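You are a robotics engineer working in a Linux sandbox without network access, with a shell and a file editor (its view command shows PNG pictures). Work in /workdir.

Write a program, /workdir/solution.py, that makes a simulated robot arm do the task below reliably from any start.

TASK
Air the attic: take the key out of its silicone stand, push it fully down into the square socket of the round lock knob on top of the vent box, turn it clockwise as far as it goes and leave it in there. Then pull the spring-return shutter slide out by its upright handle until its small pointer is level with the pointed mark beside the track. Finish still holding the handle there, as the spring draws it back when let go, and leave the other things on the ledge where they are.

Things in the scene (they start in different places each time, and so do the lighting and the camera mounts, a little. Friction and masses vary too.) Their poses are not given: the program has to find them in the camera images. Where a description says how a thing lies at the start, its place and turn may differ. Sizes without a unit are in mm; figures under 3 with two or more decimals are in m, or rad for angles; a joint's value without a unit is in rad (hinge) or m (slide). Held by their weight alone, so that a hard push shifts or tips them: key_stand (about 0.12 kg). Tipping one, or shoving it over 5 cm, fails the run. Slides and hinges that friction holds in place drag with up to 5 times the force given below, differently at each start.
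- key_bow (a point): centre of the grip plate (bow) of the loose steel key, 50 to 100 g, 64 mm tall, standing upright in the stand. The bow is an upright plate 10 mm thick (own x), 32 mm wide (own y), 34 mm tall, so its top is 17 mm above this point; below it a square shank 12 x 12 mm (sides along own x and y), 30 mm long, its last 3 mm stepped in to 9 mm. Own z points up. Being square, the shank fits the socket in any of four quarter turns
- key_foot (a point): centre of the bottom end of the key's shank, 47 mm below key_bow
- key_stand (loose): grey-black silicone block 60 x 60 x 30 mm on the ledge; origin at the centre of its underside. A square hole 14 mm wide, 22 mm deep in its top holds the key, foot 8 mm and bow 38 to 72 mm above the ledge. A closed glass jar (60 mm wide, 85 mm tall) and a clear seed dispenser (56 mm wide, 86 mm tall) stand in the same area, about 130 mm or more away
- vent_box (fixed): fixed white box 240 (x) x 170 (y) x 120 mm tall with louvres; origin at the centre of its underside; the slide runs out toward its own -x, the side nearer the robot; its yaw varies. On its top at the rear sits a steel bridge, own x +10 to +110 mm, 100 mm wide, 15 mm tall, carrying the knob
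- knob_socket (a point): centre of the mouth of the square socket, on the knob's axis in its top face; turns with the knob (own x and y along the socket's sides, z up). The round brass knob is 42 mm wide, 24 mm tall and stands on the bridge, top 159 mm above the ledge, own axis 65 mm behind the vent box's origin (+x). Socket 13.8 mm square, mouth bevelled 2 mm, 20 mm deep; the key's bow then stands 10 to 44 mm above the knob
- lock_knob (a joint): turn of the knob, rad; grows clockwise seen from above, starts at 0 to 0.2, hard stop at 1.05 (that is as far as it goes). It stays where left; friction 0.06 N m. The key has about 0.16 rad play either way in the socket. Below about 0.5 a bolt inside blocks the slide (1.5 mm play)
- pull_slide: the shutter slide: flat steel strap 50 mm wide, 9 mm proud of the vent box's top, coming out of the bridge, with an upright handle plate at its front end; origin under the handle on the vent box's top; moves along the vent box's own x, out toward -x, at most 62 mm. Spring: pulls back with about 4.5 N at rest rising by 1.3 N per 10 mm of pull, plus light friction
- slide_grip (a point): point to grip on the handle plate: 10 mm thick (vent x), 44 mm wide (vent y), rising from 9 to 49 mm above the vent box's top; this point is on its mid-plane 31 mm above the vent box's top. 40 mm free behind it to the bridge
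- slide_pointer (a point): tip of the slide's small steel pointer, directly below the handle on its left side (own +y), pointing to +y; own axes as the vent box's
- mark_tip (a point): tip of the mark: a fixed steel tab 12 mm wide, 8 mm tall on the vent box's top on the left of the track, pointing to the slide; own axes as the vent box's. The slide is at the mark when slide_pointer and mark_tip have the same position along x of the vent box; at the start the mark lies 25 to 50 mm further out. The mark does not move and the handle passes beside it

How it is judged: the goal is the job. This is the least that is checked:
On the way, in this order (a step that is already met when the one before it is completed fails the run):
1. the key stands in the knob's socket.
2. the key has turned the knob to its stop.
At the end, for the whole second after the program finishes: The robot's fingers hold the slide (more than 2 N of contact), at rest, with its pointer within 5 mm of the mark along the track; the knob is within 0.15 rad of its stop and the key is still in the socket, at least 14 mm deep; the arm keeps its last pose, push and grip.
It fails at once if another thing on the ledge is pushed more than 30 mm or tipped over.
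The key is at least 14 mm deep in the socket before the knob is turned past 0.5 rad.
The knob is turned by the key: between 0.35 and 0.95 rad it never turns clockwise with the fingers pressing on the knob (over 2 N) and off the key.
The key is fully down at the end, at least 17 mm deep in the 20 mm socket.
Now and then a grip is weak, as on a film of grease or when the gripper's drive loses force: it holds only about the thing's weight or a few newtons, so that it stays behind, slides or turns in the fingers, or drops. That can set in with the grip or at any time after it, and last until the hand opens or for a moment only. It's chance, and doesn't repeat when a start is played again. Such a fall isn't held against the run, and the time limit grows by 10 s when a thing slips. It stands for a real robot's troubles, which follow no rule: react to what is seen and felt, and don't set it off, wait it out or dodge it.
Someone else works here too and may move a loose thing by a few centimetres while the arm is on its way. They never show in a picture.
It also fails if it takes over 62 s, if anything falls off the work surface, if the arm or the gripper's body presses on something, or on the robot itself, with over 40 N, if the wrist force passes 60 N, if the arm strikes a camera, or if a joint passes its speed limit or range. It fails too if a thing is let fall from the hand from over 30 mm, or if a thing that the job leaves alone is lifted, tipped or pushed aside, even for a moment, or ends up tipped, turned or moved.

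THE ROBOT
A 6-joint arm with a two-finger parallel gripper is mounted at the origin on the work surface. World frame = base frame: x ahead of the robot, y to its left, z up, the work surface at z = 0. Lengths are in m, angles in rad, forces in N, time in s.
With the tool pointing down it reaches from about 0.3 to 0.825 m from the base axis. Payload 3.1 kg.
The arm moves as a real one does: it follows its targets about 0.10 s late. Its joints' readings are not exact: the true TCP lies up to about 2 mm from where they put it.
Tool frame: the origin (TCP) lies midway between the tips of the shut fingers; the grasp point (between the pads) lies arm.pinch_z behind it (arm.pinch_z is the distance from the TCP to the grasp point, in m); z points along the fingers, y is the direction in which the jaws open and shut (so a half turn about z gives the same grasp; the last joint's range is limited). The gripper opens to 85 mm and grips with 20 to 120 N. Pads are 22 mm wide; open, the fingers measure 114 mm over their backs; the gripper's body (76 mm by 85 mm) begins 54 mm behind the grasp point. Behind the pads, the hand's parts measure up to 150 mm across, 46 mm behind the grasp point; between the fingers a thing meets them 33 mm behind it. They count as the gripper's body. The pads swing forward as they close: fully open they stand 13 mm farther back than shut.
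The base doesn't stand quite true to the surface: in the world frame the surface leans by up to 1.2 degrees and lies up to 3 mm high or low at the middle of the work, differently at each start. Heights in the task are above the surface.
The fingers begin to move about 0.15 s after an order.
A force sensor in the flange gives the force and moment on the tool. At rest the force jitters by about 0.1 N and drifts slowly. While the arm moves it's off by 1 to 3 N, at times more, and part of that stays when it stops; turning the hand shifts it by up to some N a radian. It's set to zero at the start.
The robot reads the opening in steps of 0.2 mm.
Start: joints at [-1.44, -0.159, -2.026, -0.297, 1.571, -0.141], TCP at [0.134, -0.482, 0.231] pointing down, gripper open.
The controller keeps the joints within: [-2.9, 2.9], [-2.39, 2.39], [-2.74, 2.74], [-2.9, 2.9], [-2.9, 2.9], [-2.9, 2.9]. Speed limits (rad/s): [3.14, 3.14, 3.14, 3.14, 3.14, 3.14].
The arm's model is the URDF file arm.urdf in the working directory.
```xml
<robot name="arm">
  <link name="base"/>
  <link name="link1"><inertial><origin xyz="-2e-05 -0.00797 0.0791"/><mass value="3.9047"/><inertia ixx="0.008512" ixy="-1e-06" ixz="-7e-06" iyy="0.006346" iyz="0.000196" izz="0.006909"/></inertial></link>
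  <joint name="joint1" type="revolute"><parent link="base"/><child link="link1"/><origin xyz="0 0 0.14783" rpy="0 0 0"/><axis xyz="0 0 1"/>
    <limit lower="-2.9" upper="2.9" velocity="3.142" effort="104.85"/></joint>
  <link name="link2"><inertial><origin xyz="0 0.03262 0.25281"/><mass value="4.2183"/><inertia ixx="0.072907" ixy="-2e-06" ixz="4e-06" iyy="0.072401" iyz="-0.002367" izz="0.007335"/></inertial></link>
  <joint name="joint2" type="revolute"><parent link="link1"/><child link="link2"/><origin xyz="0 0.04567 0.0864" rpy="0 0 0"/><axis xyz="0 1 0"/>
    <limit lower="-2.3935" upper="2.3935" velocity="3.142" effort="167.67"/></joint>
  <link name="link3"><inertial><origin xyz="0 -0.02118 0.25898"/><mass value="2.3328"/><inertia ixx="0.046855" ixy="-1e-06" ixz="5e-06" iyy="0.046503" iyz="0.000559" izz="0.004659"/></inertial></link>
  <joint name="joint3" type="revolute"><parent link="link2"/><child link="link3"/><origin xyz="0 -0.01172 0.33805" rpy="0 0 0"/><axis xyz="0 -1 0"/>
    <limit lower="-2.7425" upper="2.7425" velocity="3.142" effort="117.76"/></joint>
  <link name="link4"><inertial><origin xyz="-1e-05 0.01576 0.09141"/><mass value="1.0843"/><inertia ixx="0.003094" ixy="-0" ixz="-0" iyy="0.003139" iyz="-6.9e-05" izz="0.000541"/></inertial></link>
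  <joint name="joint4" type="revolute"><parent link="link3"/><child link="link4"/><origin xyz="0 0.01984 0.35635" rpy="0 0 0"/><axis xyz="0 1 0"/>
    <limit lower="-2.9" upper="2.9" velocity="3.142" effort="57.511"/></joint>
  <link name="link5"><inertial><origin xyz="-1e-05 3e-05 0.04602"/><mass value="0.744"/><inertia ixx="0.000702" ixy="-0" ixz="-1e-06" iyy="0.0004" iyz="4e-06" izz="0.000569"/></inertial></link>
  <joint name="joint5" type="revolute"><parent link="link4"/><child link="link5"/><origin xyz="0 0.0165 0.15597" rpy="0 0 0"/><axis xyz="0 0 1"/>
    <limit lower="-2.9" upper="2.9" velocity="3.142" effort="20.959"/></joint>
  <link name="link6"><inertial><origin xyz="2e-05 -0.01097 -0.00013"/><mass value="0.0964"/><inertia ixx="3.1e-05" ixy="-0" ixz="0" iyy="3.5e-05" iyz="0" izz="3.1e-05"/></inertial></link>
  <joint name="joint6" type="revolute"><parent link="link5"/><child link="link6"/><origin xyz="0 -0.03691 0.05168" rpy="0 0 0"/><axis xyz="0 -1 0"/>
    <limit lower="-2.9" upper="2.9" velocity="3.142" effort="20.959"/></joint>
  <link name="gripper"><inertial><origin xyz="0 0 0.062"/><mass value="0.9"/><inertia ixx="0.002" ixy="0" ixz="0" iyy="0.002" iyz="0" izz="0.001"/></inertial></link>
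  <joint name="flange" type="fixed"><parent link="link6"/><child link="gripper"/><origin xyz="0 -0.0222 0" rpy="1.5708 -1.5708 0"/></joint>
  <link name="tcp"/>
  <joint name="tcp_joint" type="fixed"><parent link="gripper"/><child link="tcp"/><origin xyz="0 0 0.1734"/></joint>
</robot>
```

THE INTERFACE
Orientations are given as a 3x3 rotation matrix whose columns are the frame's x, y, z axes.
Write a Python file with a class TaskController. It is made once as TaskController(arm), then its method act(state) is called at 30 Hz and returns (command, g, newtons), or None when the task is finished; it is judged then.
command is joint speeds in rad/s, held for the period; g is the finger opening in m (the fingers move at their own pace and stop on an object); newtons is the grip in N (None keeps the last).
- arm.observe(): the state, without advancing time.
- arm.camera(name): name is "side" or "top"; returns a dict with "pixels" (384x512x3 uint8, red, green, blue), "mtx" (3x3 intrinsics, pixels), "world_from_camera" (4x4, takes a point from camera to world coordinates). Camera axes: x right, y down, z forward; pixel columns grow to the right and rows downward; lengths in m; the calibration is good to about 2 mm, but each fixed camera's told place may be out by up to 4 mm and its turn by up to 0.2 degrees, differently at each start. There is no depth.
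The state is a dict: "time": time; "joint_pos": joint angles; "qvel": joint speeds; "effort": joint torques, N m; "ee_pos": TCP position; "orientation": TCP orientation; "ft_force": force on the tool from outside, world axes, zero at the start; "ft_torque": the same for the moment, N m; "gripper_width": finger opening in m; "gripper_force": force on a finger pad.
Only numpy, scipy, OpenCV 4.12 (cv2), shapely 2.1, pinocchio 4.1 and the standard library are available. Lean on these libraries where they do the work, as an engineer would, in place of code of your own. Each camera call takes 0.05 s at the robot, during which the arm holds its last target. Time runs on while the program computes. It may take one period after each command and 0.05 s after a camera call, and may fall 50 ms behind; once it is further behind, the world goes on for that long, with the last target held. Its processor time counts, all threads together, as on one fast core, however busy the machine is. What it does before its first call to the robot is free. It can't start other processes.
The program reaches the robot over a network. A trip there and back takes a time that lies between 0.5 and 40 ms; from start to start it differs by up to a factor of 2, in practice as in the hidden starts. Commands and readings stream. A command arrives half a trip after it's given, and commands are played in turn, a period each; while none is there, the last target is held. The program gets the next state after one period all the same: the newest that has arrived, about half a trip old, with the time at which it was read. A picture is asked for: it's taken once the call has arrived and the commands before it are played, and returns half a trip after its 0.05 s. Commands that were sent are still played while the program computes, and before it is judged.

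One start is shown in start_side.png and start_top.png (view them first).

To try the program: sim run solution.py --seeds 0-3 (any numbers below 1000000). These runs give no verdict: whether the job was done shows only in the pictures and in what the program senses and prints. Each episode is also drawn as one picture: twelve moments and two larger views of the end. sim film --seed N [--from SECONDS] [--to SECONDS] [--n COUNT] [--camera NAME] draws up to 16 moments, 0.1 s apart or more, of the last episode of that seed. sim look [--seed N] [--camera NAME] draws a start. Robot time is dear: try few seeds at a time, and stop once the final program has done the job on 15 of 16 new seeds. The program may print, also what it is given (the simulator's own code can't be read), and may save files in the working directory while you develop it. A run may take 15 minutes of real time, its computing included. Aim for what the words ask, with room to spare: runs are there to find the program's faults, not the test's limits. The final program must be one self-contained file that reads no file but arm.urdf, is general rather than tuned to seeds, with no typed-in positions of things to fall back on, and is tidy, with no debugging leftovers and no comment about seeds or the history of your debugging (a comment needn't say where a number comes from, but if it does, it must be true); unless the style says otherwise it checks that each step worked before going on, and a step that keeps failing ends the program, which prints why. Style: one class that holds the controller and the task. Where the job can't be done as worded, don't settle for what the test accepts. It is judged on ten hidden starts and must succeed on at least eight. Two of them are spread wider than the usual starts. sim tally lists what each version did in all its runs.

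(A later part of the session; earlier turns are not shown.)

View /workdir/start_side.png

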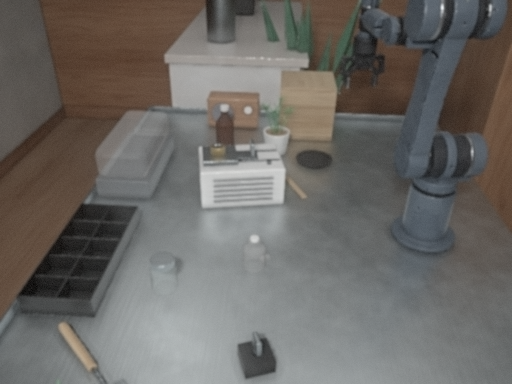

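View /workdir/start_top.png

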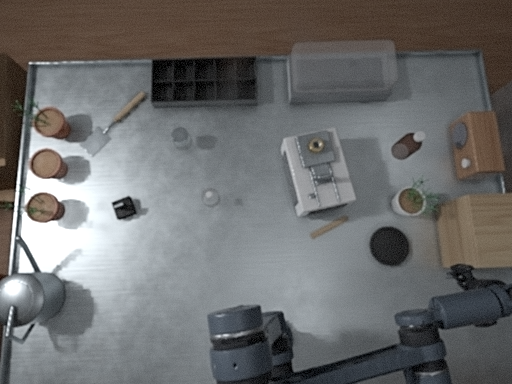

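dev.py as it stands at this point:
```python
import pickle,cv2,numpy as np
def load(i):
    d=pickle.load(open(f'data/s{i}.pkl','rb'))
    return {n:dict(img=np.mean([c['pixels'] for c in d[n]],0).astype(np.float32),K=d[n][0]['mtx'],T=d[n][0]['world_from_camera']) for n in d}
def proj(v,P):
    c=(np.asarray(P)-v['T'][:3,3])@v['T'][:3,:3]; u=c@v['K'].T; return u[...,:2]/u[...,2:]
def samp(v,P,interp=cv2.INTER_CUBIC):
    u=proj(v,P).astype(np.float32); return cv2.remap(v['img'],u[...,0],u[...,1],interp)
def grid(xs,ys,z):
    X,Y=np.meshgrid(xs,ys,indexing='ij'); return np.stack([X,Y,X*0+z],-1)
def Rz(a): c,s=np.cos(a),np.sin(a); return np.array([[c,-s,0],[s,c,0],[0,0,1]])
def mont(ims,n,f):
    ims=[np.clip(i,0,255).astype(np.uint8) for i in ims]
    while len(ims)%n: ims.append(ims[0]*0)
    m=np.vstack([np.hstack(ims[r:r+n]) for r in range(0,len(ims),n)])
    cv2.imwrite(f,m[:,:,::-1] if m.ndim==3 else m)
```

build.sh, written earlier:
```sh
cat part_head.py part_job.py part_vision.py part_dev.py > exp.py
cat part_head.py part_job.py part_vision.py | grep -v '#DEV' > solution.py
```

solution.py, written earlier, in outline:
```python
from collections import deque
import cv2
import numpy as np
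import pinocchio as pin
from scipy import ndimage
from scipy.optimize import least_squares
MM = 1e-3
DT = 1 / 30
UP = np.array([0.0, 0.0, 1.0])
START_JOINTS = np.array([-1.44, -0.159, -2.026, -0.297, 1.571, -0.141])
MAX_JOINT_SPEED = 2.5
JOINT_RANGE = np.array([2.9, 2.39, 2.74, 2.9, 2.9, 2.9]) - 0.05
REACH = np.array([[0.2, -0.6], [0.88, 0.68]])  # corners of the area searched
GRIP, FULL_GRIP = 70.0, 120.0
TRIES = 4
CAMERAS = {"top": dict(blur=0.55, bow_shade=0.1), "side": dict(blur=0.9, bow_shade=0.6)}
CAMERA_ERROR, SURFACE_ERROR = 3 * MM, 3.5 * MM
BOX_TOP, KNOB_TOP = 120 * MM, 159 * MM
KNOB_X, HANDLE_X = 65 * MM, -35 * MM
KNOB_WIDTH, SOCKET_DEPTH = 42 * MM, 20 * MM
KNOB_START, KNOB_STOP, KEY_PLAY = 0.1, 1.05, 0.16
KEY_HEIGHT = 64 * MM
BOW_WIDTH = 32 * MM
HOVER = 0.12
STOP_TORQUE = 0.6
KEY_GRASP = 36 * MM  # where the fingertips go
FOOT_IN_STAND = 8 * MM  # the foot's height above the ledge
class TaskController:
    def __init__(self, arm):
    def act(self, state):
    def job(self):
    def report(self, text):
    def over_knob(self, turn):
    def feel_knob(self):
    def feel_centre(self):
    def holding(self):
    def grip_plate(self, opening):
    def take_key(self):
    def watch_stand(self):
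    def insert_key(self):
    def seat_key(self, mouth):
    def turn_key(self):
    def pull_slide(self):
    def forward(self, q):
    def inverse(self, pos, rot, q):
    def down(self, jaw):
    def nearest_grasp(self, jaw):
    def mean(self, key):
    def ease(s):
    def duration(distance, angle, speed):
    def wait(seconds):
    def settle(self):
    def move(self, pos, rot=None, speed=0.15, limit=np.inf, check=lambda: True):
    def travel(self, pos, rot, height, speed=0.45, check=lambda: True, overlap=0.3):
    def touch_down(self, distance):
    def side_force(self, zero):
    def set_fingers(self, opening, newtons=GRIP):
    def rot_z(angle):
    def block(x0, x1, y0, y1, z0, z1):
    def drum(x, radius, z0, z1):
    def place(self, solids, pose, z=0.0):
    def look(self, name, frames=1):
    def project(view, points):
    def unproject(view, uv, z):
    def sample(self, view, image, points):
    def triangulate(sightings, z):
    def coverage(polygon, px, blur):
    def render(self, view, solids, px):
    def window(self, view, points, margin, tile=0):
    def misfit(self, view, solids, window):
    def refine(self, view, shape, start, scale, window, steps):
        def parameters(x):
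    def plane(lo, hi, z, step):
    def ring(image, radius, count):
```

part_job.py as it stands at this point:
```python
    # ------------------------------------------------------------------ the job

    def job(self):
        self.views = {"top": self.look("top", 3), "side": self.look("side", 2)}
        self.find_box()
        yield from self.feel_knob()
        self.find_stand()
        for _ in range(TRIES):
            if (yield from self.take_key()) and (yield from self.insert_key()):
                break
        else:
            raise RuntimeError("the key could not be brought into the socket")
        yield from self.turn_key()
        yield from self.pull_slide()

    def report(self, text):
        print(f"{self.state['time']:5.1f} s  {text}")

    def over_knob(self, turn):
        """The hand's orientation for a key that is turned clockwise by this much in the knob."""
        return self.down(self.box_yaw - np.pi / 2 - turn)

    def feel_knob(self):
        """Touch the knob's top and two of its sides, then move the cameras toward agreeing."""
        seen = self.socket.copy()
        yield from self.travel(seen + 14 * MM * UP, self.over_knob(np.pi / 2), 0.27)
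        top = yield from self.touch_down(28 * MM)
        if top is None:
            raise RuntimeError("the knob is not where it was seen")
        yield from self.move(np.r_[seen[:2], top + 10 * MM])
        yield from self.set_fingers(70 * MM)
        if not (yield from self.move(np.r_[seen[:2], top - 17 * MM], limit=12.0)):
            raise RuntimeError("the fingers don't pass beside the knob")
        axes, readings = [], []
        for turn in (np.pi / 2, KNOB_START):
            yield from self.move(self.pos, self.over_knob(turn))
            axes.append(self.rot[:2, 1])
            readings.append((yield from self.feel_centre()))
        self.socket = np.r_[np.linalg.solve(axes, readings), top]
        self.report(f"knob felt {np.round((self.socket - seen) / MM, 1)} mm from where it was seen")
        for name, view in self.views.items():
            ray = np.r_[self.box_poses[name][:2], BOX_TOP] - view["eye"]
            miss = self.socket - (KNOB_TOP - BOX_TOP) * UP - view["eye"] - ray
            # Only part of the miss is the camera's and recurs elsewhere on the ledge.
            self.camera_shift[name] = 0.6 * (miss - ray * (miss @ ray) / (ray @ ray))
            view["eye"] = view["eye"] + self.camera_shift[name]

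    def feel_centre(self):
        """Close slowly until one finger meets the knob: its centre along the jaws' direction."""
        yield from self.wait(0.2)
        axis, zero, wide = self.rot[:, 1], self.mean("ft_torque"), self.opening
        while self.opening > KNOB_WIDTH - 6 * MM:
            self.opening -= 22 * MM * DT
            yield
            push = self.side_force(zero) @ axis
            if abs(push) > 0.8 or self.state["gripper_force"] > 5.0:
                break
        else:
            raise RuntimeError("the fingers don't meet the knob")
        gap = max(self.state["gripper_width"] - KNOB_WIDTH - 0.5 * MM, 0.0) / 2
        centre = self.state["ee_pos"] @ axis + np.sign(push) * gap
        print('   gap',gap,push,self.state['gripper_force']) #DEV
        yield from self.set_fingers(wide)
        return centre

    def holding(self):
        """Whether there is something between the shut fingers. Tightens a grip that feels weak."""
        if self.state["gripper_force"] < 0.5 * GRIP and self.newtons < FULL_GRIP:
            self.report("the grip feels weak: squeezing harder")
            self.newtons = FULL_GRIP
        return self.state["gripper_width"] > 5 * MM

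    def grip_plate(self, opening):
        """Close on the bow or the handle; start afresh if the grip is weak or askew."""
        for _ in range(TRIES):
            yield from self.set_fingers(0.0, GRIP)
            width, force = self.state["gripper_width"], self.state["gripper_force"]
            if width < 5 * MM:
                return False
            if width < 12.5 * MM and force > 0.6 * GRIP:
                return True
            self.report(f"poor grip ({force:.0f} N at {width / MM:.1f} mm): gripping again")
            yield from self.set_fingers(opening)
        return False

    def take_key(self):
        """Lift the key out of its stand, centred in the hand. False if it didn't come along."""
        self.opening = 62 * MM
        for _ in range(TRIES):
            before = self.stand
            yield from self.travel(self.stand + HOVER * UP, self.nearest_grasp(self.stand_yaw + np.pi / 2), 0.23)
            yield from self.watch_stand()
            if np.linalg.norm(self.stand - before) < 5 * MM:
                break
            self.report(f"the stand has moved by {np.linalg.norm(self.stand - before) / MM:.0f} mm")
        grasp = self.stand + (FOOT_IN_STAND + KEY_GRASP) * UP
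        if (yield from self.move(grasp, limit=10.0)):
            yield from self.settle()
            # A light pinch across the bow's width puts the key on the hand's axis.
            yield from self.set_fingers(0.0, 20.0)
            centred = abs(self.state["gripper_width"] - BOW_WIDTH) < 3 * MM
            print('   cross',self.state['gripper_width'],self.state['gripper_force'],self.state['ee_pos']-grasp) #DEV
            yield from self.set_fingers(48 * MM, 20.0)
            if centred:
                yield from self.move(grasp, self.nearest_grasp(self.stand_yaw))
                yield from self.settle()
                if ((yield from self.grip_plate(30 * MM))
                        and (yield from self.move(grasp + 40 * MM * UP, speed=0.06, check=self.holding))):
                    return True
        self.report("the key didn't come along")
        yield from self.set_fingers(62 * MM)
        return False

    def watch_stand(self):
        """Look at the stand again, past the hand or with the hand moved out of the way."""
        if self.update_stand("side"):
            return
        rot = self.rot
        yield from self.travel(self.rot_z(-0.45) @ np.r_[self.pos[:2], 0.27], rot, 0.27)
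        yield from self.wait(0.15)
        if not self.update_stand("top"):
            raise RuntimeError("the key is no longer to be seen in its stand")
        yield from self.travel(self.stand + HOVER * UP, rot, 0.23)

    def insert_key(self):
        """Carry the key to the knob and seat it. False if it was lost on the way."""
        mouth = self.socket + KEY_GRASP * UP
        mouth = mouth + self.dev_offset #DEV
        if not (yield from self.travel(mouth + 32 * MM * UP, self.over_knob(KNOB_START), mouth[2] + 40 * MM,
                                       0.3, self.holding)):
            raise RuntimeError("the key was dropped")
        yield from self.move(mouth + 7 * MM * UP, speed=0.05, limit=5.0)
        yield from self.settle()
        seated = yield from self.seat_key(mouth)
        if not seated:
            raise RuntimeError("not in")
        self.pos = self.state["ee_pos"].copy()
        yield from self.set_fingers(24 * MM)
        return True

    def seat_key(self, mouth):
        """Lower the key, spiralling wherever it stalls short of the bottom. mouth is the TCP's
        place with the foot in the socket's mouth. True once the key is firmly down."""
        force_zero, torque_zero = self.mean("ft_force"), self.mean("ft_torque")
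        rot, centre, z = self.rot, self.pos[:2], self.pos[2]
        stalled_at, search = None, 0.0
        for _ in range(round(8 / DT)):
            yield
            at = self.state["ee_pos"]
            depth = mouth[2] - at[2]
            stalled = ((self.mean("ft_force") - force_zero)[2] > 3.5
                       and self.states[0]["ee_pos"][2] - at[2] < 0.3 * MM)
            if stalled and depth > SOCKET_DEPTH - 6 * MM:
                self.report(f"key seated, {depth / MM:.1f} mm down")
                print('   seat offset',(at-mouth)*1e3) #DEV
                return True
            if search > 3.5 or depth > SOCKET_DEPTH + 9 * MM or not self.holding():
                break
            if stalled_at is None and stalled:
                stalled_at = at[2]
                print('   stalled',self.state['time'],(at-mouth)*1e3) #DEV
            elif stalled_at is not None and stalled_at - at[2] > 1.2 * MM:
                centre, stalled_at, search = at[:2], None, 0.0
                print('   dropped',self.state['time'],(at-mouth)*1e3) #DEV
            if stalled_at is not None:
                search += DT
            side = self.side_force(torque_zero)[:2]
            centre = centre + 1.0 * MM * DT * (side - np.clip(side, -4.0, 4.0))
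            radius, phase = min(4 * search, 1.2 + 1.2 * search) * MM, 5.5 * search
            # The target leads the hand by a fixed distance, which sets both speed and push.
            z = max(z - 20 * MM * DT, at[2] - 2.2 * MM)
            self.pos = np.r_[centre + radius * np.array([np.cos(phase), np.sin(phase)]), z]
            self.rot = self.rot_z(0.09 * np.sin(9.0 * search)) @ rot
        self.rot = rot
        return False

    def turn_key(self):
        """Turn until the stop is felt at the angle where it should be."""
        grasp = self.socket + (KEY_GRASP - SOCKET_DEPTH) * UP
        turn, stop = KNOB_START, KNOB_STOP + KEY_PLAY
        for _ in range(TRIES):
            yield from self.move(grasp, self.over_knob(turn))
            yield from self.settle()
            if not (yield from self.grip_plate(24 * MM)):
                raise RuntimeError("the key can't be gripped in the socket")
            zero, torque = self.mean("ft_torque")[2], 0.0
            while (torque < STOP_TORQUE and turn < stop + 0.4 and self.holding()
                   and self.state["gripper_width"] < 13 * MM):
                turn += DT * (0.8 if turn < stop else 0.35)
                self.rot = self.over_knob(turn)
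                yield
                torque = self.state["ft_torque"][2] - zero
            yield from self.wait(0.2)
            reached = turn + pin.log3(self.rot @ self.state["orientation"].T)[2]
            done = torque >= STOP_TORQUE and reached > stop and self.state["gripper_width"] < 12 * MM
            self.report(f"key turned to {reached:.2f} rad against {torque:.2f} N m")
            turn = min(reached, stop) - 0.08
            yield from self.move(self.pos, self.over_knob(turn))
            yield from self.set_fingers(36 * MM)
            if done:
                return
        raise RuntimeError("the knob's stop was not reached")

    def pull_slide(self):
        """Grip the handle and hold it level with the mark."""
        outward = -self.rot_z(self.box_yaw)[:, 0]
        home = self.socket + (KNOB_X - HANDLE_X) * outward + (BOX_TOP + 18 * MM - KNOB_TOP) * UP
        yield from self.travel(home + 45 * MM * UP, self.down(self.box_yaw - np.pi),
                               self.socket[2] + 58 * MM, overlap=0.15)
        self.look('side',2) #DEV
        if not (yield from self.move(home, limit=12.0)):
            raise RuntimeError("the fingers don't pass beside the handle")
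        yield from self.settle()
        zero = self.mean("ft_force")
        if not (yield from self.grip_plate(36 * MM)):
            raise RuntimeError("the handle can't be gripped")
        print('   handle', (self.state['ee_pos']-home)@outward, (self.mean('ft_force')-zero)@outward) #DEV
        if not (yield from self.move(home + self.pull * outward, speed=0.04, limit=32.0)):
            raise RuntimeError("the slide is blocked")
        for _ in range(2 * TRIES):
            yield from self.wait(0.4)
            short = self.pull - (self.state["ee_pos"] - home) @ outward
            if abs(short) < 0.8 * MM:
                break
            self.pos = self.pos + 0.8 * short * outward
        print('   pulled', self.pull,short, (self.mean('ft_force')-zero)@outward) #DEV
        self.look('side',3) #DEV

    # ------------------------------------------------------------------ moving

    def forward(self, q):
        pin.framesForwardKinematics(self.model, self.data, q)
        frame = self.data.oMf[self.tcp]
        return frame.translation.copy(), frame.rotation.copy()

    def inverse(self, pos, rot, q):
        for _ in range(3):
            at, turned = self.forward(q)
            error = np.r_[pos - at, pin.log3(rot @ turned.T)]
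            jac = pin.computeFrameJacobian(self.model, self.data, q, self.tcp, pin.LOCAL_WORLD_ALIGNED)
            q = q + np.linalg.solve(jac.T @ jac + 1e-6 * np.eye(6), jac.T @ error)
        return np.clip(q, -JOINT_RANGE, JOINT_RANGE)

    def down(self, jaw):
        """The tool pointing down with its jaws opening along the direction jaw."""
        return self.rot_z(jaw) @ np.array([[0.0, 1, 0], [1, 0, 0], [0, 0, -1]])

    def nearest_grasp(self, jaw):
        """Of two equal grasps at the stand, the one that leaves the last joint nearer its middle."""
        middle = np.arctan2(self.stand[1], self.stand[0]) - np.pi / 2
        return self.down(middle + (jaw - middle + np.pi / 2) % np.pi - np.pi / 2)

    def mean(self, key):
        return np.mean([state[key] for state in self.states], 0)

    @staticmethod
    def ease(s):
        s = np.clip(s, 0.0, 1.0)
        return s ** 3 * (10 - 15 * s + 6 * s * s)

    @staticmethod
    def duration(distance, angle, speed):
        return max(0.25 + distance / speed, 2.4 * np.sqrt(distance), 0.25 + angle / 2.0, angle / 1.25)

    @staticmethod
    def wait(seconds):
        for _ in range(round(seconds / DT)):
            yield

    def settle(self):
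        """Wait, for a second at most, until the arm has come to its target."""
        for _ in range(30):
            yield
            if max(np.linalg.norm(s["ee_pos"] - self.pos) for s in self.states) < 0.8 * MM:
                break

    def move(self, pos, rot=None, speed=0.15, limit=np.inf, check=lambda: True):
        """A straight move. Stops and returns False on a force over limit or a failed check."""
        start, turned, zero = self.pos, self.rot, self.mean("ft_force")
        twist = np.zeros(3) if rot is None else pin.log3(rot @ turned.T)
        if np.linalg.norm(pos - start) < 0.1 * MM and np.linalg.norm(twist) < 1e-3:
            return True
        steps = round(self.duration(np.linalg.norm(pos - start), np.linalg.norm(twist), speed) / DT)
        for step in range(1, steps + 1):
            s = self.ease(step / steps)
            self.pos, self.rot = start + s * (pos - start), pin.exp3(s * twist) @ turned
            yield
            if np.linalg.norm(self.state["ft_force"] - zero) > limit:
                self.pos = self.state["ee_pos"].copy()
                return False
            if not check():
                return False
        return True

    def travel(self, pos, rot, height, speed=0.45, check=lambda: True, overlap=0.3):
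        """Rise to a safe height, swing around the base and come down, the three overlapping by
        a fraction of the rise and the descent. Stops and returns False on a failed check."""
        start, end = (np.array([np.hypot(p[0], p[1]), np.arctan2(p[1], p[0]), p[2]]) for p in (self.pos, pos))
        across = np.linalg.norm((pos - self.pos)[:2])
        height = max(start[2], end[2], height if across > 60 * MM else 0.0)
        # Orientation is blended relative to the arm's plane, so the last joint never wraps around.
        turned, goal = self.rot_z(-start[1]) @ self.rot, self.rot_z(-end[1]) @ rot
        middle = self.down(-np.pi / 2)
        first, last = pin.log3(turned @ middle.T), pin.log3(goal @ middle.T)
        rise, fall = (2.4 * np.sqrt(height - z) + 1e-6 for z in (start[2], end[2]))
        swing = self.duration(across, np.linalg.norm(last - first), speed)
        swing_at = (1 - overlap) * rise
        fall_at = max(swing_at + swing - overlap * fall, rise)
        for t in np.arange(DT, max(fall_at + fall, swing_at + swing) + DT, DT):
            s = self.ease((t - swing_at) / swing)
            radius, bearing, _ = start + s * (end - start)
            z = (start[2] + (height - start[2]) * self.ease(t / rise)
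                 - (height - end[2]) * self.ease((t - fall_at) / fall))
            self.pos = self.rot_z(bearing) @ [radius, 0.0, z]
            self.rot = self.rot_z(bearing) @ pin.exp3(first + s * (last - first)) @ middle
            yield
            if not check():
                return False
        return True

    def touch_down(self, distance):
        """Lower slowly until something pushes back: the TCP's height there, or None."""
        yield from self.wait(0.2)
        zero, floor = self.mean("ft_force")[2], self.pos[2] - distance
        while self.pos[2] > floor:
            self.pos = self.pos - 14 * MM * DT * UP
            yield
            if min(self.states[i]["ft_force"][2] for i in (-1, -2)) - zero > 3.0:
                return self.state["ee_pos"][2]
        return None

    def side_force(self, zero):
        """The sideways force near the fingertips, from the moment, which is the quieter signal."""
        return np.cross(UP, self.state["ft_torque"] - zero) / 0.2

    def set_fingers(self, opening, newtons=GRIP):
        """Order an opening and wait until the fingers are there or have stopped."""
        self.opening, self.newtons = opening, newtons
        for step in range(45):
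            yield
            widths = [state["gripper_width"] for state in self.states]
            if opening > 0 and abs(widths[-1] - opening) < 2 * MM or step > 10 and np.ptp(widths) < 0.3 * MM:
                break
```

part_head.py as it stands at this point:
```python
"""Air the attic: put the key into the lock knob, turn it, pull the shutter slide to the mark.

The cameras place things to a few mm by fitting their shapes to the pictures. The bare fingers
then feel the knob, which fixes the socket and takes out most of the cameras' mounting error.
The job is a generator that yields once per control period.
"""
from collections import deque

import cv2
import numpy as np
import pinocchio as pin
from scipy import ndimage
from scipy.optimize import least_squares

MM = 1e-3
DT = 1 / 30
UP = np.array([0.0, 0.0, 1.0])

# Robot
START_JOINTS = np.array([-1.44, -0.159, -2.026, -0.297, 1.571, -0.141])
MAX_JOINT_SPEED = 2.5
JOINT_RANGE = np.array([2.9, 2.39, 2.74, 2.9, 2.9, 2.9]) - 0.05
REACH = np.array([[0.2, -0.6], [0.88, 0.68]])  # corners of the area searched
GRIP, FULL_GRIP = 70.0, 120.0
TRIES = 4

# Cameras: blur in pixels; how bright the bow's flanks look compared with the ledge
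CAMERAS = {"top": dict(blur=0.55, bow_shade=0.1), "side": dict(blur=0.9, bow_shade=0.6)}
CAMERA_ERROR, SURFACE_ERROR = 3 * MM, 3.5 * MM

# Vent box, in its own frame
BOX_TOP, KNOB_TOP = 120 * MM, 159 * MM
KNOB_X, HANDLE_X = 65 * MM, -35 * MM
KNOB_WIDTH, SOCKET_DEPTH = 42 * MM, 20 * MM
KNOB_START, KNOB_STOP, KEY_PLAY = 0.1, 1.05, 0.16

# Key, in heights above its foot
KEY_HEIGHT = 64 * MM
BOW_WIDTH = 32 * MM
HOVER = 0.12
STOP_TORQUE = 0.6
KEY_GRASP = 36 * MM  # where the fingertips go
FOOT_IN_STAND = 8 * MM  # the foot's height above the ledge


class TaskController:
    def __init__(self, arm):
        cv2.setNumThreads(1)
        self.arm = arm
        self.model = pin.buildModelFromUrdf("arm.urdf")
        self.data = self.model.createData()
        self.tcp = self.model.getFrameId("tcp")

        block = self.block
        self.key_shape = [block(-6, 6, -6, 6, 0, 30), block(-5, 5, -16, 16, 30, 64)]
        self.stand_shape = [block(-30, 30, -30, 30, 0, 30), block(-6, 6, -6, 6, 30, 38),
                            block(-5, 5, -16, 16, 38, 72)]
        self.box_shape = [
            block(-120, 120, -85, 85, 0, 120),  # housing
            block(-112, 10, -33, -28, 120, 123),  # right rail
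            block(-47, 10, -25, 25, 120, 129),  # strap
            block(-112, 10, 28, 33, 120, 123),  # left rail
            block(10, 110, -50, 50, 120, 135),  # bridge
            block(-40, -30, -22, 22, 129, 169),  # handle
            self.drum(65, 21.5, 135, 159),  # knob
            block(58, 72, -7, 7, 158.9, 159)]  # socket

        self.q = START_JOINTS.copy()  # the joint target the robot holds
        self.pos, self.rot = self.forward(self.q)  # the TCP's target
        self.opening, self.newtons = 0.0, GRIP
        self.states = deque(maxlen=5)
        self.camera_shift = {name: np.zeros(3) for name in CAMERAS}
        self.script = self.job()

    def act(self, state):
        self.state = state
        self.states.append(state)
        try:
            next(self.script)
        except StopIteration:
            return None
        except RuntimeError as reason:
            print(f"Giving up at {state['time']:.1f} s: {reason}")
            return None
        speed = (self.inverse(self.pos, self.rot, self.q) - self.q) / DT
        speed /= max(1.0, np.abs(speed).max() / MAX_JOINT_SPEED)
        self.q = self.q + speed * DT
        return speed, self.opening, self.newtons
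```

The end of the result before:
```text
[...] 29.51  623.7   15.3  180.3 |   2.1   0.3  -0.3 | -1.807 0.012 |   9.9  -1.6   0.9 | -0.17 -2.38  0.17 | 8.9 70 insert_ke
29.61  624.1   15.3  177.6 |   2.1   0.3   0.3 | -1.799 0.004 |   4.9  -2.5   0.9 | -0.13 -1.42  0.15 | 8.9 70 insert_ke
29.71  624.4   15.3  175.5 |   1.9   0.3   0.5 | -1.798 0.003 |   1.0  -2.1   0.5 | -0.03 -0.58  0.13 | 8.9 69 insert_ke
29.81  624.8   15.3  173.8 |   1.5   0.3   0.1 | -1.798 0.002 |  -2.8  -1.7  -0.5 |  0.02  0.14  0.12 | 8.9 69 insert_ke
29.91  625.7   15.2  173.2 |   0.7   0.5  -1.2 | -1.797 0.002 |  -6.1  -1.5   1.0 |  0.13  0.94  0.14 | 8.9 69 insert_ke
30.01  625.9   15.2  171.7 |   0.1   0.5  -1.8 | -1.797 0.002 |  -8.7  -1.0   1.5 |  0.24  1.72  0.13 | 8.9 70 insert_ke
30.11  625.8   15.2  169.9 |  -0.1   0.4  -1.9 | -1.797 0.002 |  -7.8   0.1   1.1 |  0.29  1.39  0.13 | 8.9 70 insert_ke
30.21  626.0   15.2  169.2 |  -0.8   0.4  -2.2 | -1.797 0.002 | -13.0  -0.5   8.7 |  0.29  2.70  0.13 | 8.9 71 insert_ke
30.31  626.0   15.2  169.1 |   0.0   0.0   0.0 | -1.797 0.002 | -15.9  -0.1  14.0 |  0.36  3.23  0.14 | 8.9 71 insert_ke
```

```bash
cd /workdir; cat > v7.py <<'E'
from dev import *
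import solution as S
o=S.TaskController(None)
ims=[]
for f in ['1799215597323787826','1799215597311008313','1799215597340824045']:
    L=pickle.load(open(f'logs/{f}.pkl','rb'));H=pickle.load(open(f'logs/{f}.pkl.shots','rb'))
    bg=H[1][2]['rgb'].astype(np.float32)
    for t,n,v in H[3:5]:
        d=min(L,key=lambda d:abs(d['time']-t)); im=v['rgb'].astype(np.float32)
        u=o.project(v,d['ee_pos']-[0,0,.02])
        for a in (im,128+2*(im-bg)):
            ims.append(cv2.resize(cv2.getRectSubPix(a,(40,44),tuple(u)),None,fx=9,fy=9,interpolation=cv2.INTER_CUBIC))
mont(ims,4,'/tmp/a.png')
E
python v7.py
```

View /tmp/a.png

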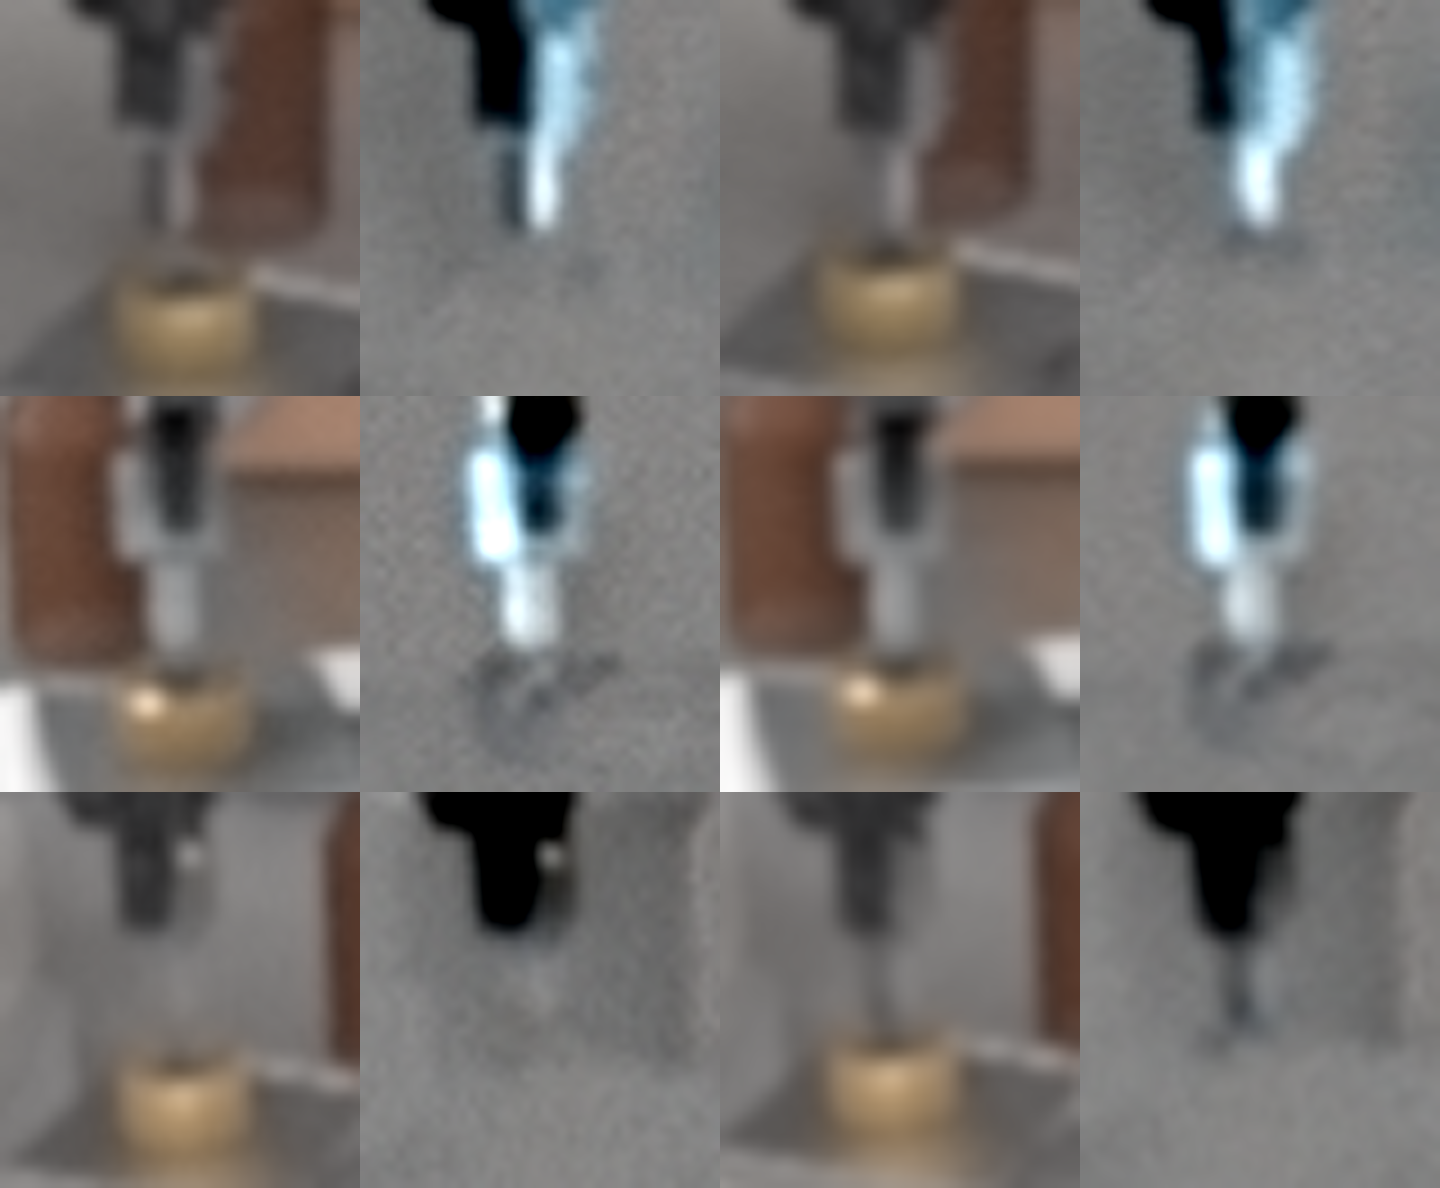

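```bash
cd /workdir; python - <<'E'
s=open('part_job.py').read()
a=s.index("    def holding(self)");b=s.index("    def watch_stand")
s=s[:a]+'''    def holding(self):
        return self.state["gripper_width"] > 5 * MM

    def firm(self):
        """Whether the fingers lie flat on a plate and squeeze it as they were told to."""
        return 5 * MM < self.state["gripper_width"] < 12.5 * MM and self.state["gripper_force"] > 0.6 * GRIP

    def grip_plate(self, opening):
        """Close on the bow or the handle; start afresh if the grip is weak or askew."""
        for _ in range(TRIES):
            yield from self.set_fingers(0.0)
            if self.firm() or not self.holding():
                break
            self.report("poor grip: gripping again")
            yield from self.set_fingers(opening)
        return self.firm()

    def take_key(self):
        """Lift the key out of its stand. False if it didn't come along."""
        self.opening = 50 * MM
        for _ in range(TRIES):
            before = self.stand
            yield from self.travel(self.stand + HOVER * UP, self.nearest_grasp(self.stand_yaw), 0.23)
            yield from self.watch_stand()
            if np.linalg.norm(self.stand - before) < 5 * MM:
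                break
            self.report(f"the stand has moved by {np.linalg.norm(self.stand - before) / MM:.0f} mm")
        grasp = self.stand + (FOOT_IN_STAND + KEY_GRASP) * UP

        def going_well():
            # While the shank is still in its hole, a weak grip can simply be given up.
            return self.firm() or self.holding() and self.state["ee_pos"][2] > grasp[2] + 10 * MM

        for _ in range(TRIES):
            if not (yield from self.move(grasp, self.nearest_grasp(self.stand_yaw), limit=10.0)):
                break
            yield from self.settle()
            if not (yield from self.grip_plate(30 * MM)):
                break
            if (yield from self.move(grasp + 35 * MM * UP, speed=0.07, check=going_well)):
                return True
            if not self.holding():
                break
            self.report("the grip went weak: gripping again")
            yield from self.move(grasp)
            yield from self.set_fingers(30 * MM)
        self.report("the key didn't come along")
        yield from self.set_fingers(50 * MM)
        return False

'''+s[b:]
a=s.index("    def insert_key(self)");b=s.index("    def turn_key")
s=s[:a]+'''    def insert_key(self):
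        """Carry the key to the knob and seat it. False if it was lost on the way."""
        rot = self.over_knob(KNOB_START)
        mouth = self.socket + KEY_GRASP * UP
        mouth = mouth + self.dev_offset #DEV
        # The jaws centre the key across its bow, but along the bow it may sit some mm off. So it
        # is set down short of the socket and swept over it in that direction.
        along = self.rot_z(self.box_yaw - KNOB_START)[:, 0]
        landing = mouth - 8 * MM * along
        if not (yield from self.travel(landing + 30 * MM * UP, rot, mouth[2] + 40 * MM, 0.33, self.holding)):
            return False
        if not self.firm():
            self.report("the grip is weak: standing the key on the knob to grip it again")
            rest = mouth - 14 * MM * along
            yield from self.move(rest + 5 * MM * UP, speed=0.06, limit=4.0)
            yield from self.touch_down(20 * MM)
            yield from self.set_fingers(18 * MM)
            yield from self.move(rest)
            if not (yield from self.grip_plate(18 * MM)):
                return False
            yield from self.move(rest + 12 * MM * UP)
        for _ in range(2):
            yield from self.move(landing + 6 * MM * UP, rot, speed=0.07, limit=5.0)
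            yield from self.settle()
            if (yield from self.seat_key(mouth, along)):
                self.pos = self.state["ee_pos"].copy()
                yield from self.set_fingers(24 * MM)
                return True
            if not self.holding():
                return False
            self.report("the key didn't go in")
            yield from self.move(self.pos + 25 * MM * UP, rot)
        raise RuntimeError("the key won't go into the socket")

    def seat_key(self, mouth, along):
        """Press the key down lightly and, wherever it stalls, sweep it to and fro with a slight
        twisting. mouth is the TCP's expected place with the key's foot in the socket's mouth.
        True once the key stands on the socket's bottom."""
        force_zero, torque_zero = self.mean("ft_force"), self.mean("ft_torque")
        rot, across = self.rot, np.cross(UP, along)
        lanes = iter(MM * np.array([1.0, -1.0, 0.0, 1.8, -1.8, 0.5, -0.5]))
        lane, heading, sweeping = 0.0, 1.0, 0.0
        first_stall = last_stall = None
        for _ in range(round(11 / DT)):
            yield
            at = self.state["ee_pos"]
            moved, depth = at - self.states[0]["ee_pos"], mouth[2] - at[2]
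            push, side = (self.mean("ft_force") - force_zero)[2], self.side_force(torque_zero)
            if depth > SOCKET_DEPTH + 14 * MM or not self.holding():
                break
            step, twist = np.zeros(3), 0.0
            if push > 2.5 and moved[2] > -0.4 * MM:
                if first_stall is None: print('   first stall',self.state['time'],depth) #DEV
                first_stall, last_stall = first_stall or at[2], at[2]
                if depth > SOCKET_DEPTH - 5 * MM or first_stall - at[2] > SOCKET_DEPTH - 4 * MM:
                    self.report(f"key seated, {(first_stall - at[2]) / MM:.1f} mm below where it first touched")
                    print('   seat offset',(at-mouth)@along*1e3,(at-mouth)@across*1e3,depth*1e3) #DEV
                    return True
            if last_stall is not None and last_stall - at[2] < 3.5 * MM:
                if -heading * (side @ along) > 4.0 + 0.35 * push or heading * (at - mouth) @ along > 10 * MM:
                    heading, lane = -heading, next(lanes, None)
                    print('   reverse',self.state['time'],(at-mouth)@along*1e3,(at-mouth)@across*1e3,depth*1e3,side@along,push) #DEV
                    if lane is None:
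                        break
                sweeping += DT
                # Until the joints' friction is overcome, the target has to run ahead.
                speed = (6 if heading * (moved @ along) > 0.3 * MM else 14) * MM
                step = heading * speed * DT * along + 0.3 * (lane - (self.pos - mouth) @ across) * across
                twist = 0.1 * np.sin(14.0 * sweeping)
            elif last_stall is not None:
                step = 0.4 * (at - self.pos) + 1.0 * MM * DT * side
            # The target leads the hand downward by a fixed distance, which sets speed and push.
            self.pos = np.r_[(self.pos + step)[:2], max(self.pos[2] - 22 * MM * DT, at[2] - 2.2 * MM)]
            self.rot = self.rot_z(twist) @ rot
        return False

'''+s[b:]
a=s.index("        yield from self.settle()\n        zero = self.mean(\"ft_force\")\n        if not (yield from self.grip_plate(36");b=s.index("    # ------------------------------------------------------------------ moving")
s=s[:a]+'''        yield from self.settle()
        zero = self.mean("ft_force")
        for _ in range(TRIES):
            if not (yield from self.grip_plate(36 * MM)):
                raise RuntimeError("the handle can't be gripped")
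            print('   handle', (self.state['ee_pos']-home)@outward, (self.mean('ft_force')-zero)@outward) #DEV
            if (yield from self.move(home + self.pull * outward, speed=0.04, limit=32.0, check=self.firm)):
                for _ in range(2 * TRIES):
                    yield from self.wait(0.4)
                    short = self.pull - (self.state["ee_pos"] - home) @ outward
                    spring = (zero - self.mean("ft_force")) @ outward
                    if not self.firm():
                        break
                    if abs(short) < 0.8 * MM and 3.0 < spring < 25.0:
                        self.report(f"slide held {self.pull / MM:.1f} mm out, at the mark, against {spring:.0f} N")
                        self.look('side',3) #DEV
                        return
                    self.pos = self.pos + 0.8 * short * outward
            self.report("the slide didn't come to the mark: letting it back and gripping again")
            yield from self.move(ready, speed=0.06)
            yield from self.set_fingers(36 * MM)
        raise RuntimeError("the slide can't be held at the mark")

'''+s[b:]
s=s.replace('''        yield from self.travel(home + 45 * MM * UP,''','''        ready = home + 2 * MM * outward  # so that closing draws the slide out, not against its stop
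        yield from self.travel(ready + 45 * MM * UP,''').replace("self.move(home, limit=12.0)","self.move(ready, limit=12.0)")
s=s.replace('''            while (torque < STOP_TORQUE and turn < stop + 0.4 and self.holding()
                   and self.state["gripper_width"] < 13 * MM):''','''            while torque < STOP_TORQUE and turn < stop + 0.4 and self.firm():''')
s=s.replace('reached > stop and self.state["gripper_width"] < 12 * MM','reached > stop and self.firm()')
s=s.replace('''            if (yield from self.take_key()) and (yield from self.insert_key()):
                break
''','''            if (yield from self.take_key()):
                if (yield from self.insert_key()):
                    break
                raise RuntimeError("dropped")
''')
open('part_job.py','w').write(s)
s=open('part_head.py').read()
s=s.replace("GRIP, FULL_GRIP = 70.0, 120.0","GRIP = 80.0").replace("HOVER = 0.12","HOVER = 0.11")
open('part_head.py','w').write(s)
E
sh build.sh; cat > r.sh <<'E'
sim run ${2:-exp.py} --seeds $1 | grep -v -e ' stand \[' -e ' gap ' -e 'drawn' -e '  box \[' -e printed: | sed 's/peaks (forces.*limit)://'
E
sh r.sh 5-10
```

```text
seed 5: ran (33.97 s, 0.7 s of it while the program computed)
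   {'wrist_N': 15.96, 'joint_speed': 0.74}
     11.2 s  knob felt [ 0.3 -3.9 -0.7] mm from where it was seen
       first stall 19.8417 0.0021078449729034776
     21.3 s  key seated, 20.0 mm below where it first touched
       seat offset -2.357825463328924 0.14189117562529047 22.102551559535666
     23.1 s  key turned to 0.20 rad against 0.02 N m
     26.7 s  key turned to 1.50 rad against 0.70 N m
       handle 0.00148333699577682 -5.531279131830458
     32.5 s  slide held 48.5 mm out, at the mark, against 13 N
    logs/1799216150018785104.pkl
seed 6: ran (32.92 s, 0.66 s of it while the program computed)
   {'wrist_N': 17.62, 'joint_speed': 0.74}
     11.1 s  knob felt [ 2.8 -2.7 -1.4] mm from where it was seen
     15.4 s  the grip went weak: gripping again
       first stall 20.8 0.003586960718918286
     22.3 s  key seated, 20.1 mm below where it first touched
       seat offset -2.233291193514745 1.1337788460879745 23.6499636563805
     26.3 s  key turned to 1.40 rad against 0.62 N m
       handle 0.0016388396451036177 -4.902985366006906
     31.5 s  slide held 21.4 mm out, at the mark, against 9 N
    logs/1799216149920820023.pkl
seed 7: ran (32.39 s, 0.59 s of it while the program computed)
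   {'wrist_N': 17.08, 'joint_speed': 0.74}
     11.1 s  knob felt [ 0.2 -2.6  1.3] mm from where it was seen
       first stall 20.3333 0.00525739289274868
     21.5 s  key seated, 18.0 mm below where it first touched
       seat offset -3.906433417380265 0.1272845154314362 23.24912335563037
     25.2 s  key turned to 1.42 rad against 0.62 N m
       handle 0.0014652906883112975 -4.828038104938469
     30.9 s  slide held 46.8 mm out, at the mark, against 11 N
    logs/1799216150002618495.pkl
seed 8: ran (33.36 s, 0.86 s of it while the program computed)
   {'wrist_N': 16.6, 'joint_speed': 0.74}
     11.2 s  knob felt [ 1.8  2.8 -2. ] mm from where it was seen
       first stall 19.6 -0.002305196776984736
     21.7 s  key seated, 20.1 mm below where it first touched
       seat offset 0.25446067899516533 0.11427380123046113 17.779411099379196
     25.8 s  key turned to 1.41 rad against 0.66 N m
       handle 0.0013385567045044499 -4.850866563537731
     31.9 s  slide held 44.7 mm out, at the mark, against 12 N
    logs/1799216149919741432.pkl
seed 9: ran (32.87 s, 0.64 s of it while the program computed)
   {'wrist_N': 21.56, 'joint_speed': 0.74}
     10.3 s  knob felt [-2.9 -5.8  0.7] mm from where it was seen
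     14.7 s  the grip went weak: gripping again
       first stall 19.8167 -0.0014430855939593923
     21.9 s  key seated, 20.1 mm below where it first touched
       seat offset 0.6141000745590292 0.8807378069584988 18.705630149104007
     26.0 s  key turned to 1.41 rad against 0.62 N m
       handle 0.0015207867434085883 -4.6831941959476255
     31.4 s  slide held 32.0 mm out, at the mark, against 10 N
    logs/1799216188259102118.pkl
seed 10: ran (32.22 s, 0.45 s of it while the program computed)
   {'wrist_N': 16.08, 'joint_speed': 0.74}
     10.9 s  knob felt [ 1.4 -2.   0.8] mm from where it was seen
       first stall 19.1583 0.0012268594767861074
     21.3 s  key seated, 20.2 mm below where it first touched
       seat offset 0.5937979480812333 -0.3997938126692421 21.409025239453566
     25.3 s  key turned to 1.45 rad against 0.68 N m
       handle 0.0015114034718305511 -4.4772241462308395
     30.8 s  slide held 34.0 mm out, at the mark, against 10 N
    logs/1799216190711703560.pkl
6 run
```

```bash
cd /workdir; cat > v8.py <<'E'
from dev import *
import solution as S,sys,glob
o=S.TaskController(None)
ims=[]
for f in sorted(glob.glob('logs/*.shots'))[-int(sys.argv[1]):]:
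    H=pickle.load(open(f,'rb'));L=pickle.load(open(f[:-6],'rb'))
    V={n:dict(v,rgb=v['rgb'].astype(np.float32)) for t,n,v in H[:2]}
    for v in V.values(): v['grey']=cv2.cvtColor(v['rgb'],cv2.COLOR_RGB2GRAY)
    o.views=V;o.find_box()
    p=o.box_poses['side'];v=dict(V['side'],rgb=H[-1][2]['rgb'].astype(np.float32));v['grey']=cv2.cvtColor(v['rgb'],cv2.COLOR_RGB2GRAY)
    m=-35-o.pull*1e3;b=o.block
    # strap front edge and handle edge in the last picture
    xs=np.arange(-8,8,.25)
    win=o.window(v,o.place_box([b(m-9,m+9,22,22,134,150)],p),0)
    e=[o.misfit(v,o.place_box([b(m+x-5,m+x+5,-22,22,129,169),b(m+x-13,m+x-5,-11,11,138,180),b(m+x+5,m+x+13,-11,11,138,180)][::1] +[b(m+x-5,m+x+5,11,22,129,169)],p),win).var() for x in xs]
    print(f,round(o.pull*1e3,1),'handle - mark',xs[np.argmin(e)],round(min(e),2))
    Y,Z=np.meshgrid(np.arange(.1,-.13,-.0005),np.arange(.215,.1,-.0005))
    G=np.stack([Y,np.full_like(Y,.022),Z],-1)
    im=o.sample(v,v['rgb'],o.place_box([G],p)[0]).clip(0,255).astype(np.uint8)
    c=int((100-m)*2);im[:25,c]=(255,0,0);im[90:110,c]=(255,0,0)
    ims.append(im)
mont(ims,3,'/tmp/a.png')
E
python v8.py 12
cat exp.py > drop.py; cat >> drop.py <<'E'
    def insert_key(s):
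        rng=np.random.default_rng(int(abs(s.socket[0])*1e6))
        n=rng.integers(25,90); g=super().insert_key()
        for i in range(n): yield next(g)
        s.opening=.02
        for i in range(8): yield next(g,None)
        print('drop at',s.state['ee_pos'],s.stand,s.socket)
        yield from s.wait(.3)
        yield from s.travel(np.array([.3,-.32,.3]),s.down(-2.4),.3)
        yield from s.wait(.2)
        s.look('top',3);s.look('side',3)
        raise RuntimeError('dev')
E
sh r.sh 20-27 drop.py | grep -e drop -e logs -e seed
```

View /tmp/a.png

```text
logs/1799215894169155539.pkl.shots 26.0 handle - mark 3.5 0.07
logs/1799215894169239858.pkl.shots 44.8 handle - mark 1.0 0.26
logs/1799215894186550887.pkl.shots 47.3 handle - mark -0.25 0.05
logs/1799215894461626557.pkl.shots 32.5 handle - mark 4.0 0.06
logs/1799215933154355755.pkl.shots 31.3 handle - mark 1.75 0.07
logs/1799215945912093610.pkl.shots 48.5 handle - mark 1.0 0.14
logs/1799216149919741432.pkl.shots 44.7 handle - mark -0.25 0.15
logs/1799216149920820023.pkl.shots 21.4 handle - mark 1.5 0.09
logs/1799216150002618495.pkl.shots 46.8 handle - mark 2.75 0.08
logs/1799216150018785104.pkl.shots 48.5 handle - mark 1.25 0.13
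logs/1799216188259102118.pkl.shots 32.0 handle - mark 0.0 0.1
logs/1799216190711703560.pkl.shots 34.0 handle - mark 2.5 0.06
seed 20: ran (21.85 s, 0.67 s of it while the program computed)
    drop at [ 0.5614 -0.0078  0.2419] [ 0.5366  0.2546 -0.0014] [ 0.557  -0.0648  0.1617]
    logs/1799216262163681540.pkl
seed 21: ran (20.99 s, 0.51 s of it while the program computed)
    drop at [0.6543 0.0888 0.2392] [ 0.6464  0.1413 -0.0027] [ 0.6152 -0.2017  0.1597]
    logs/1799216262508939272.pkl
seed 22: ran (23.67 s, 0.59 s of it while the program computed)
    drop at [ 0.6683 -0.0555  0.1953] [ 0.4211  0.1293 -0.0009] [ 0.6764 -0.0554  0.1556]
    logs/1799216262320949656.pkl
seed 23: ran (22.84 s, 0.43 s of it while the program computed)
    drop at [ 0.5959 -0.1392  0.2059] [ 0.5557  0.1419 -0.0001] [ 0.6034 -0.1417  0.1639]
    logs/1799216262425413620.pkl
seed 24: ran (21.71 s, 0.43 s of it while the program computed)
    drop at [ 0.6171 -0.1228  0.2375] [0.4923 0.3119 0.0026] [ 0.6259 -0.1271  0.1579]
    logs/1799216293599379565.pkl
seed 25: ran (21.16 s, 0.81 s of it while the program computed)
    drop at [0.4774 0.0569 0.2348] [ 0.4169  0.1177 -0.0006] [ 0.5766 -0.1096  0.1581]
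    logs/1799216295007632034.pkl
seed 26: ran (23.34 s, 0.53 s of it while the program computed)
    drop at [ 0.6218 -0.1417  0.2343] [ 0.3662  0.412  -0.0027] [ 0.6309 -0.142   0.1566]
    logs/1799216297834723734.pkl
seed 27: ran (21.97 s, 0.5 s of it while the program computed)
    drop at [ 0.529  -0.1273  0.237 ] [0.4643 0.2823 0.0002] [ 0.5381 -0.1271  0.1592]
    logs/1799216298133792729.pkl
```

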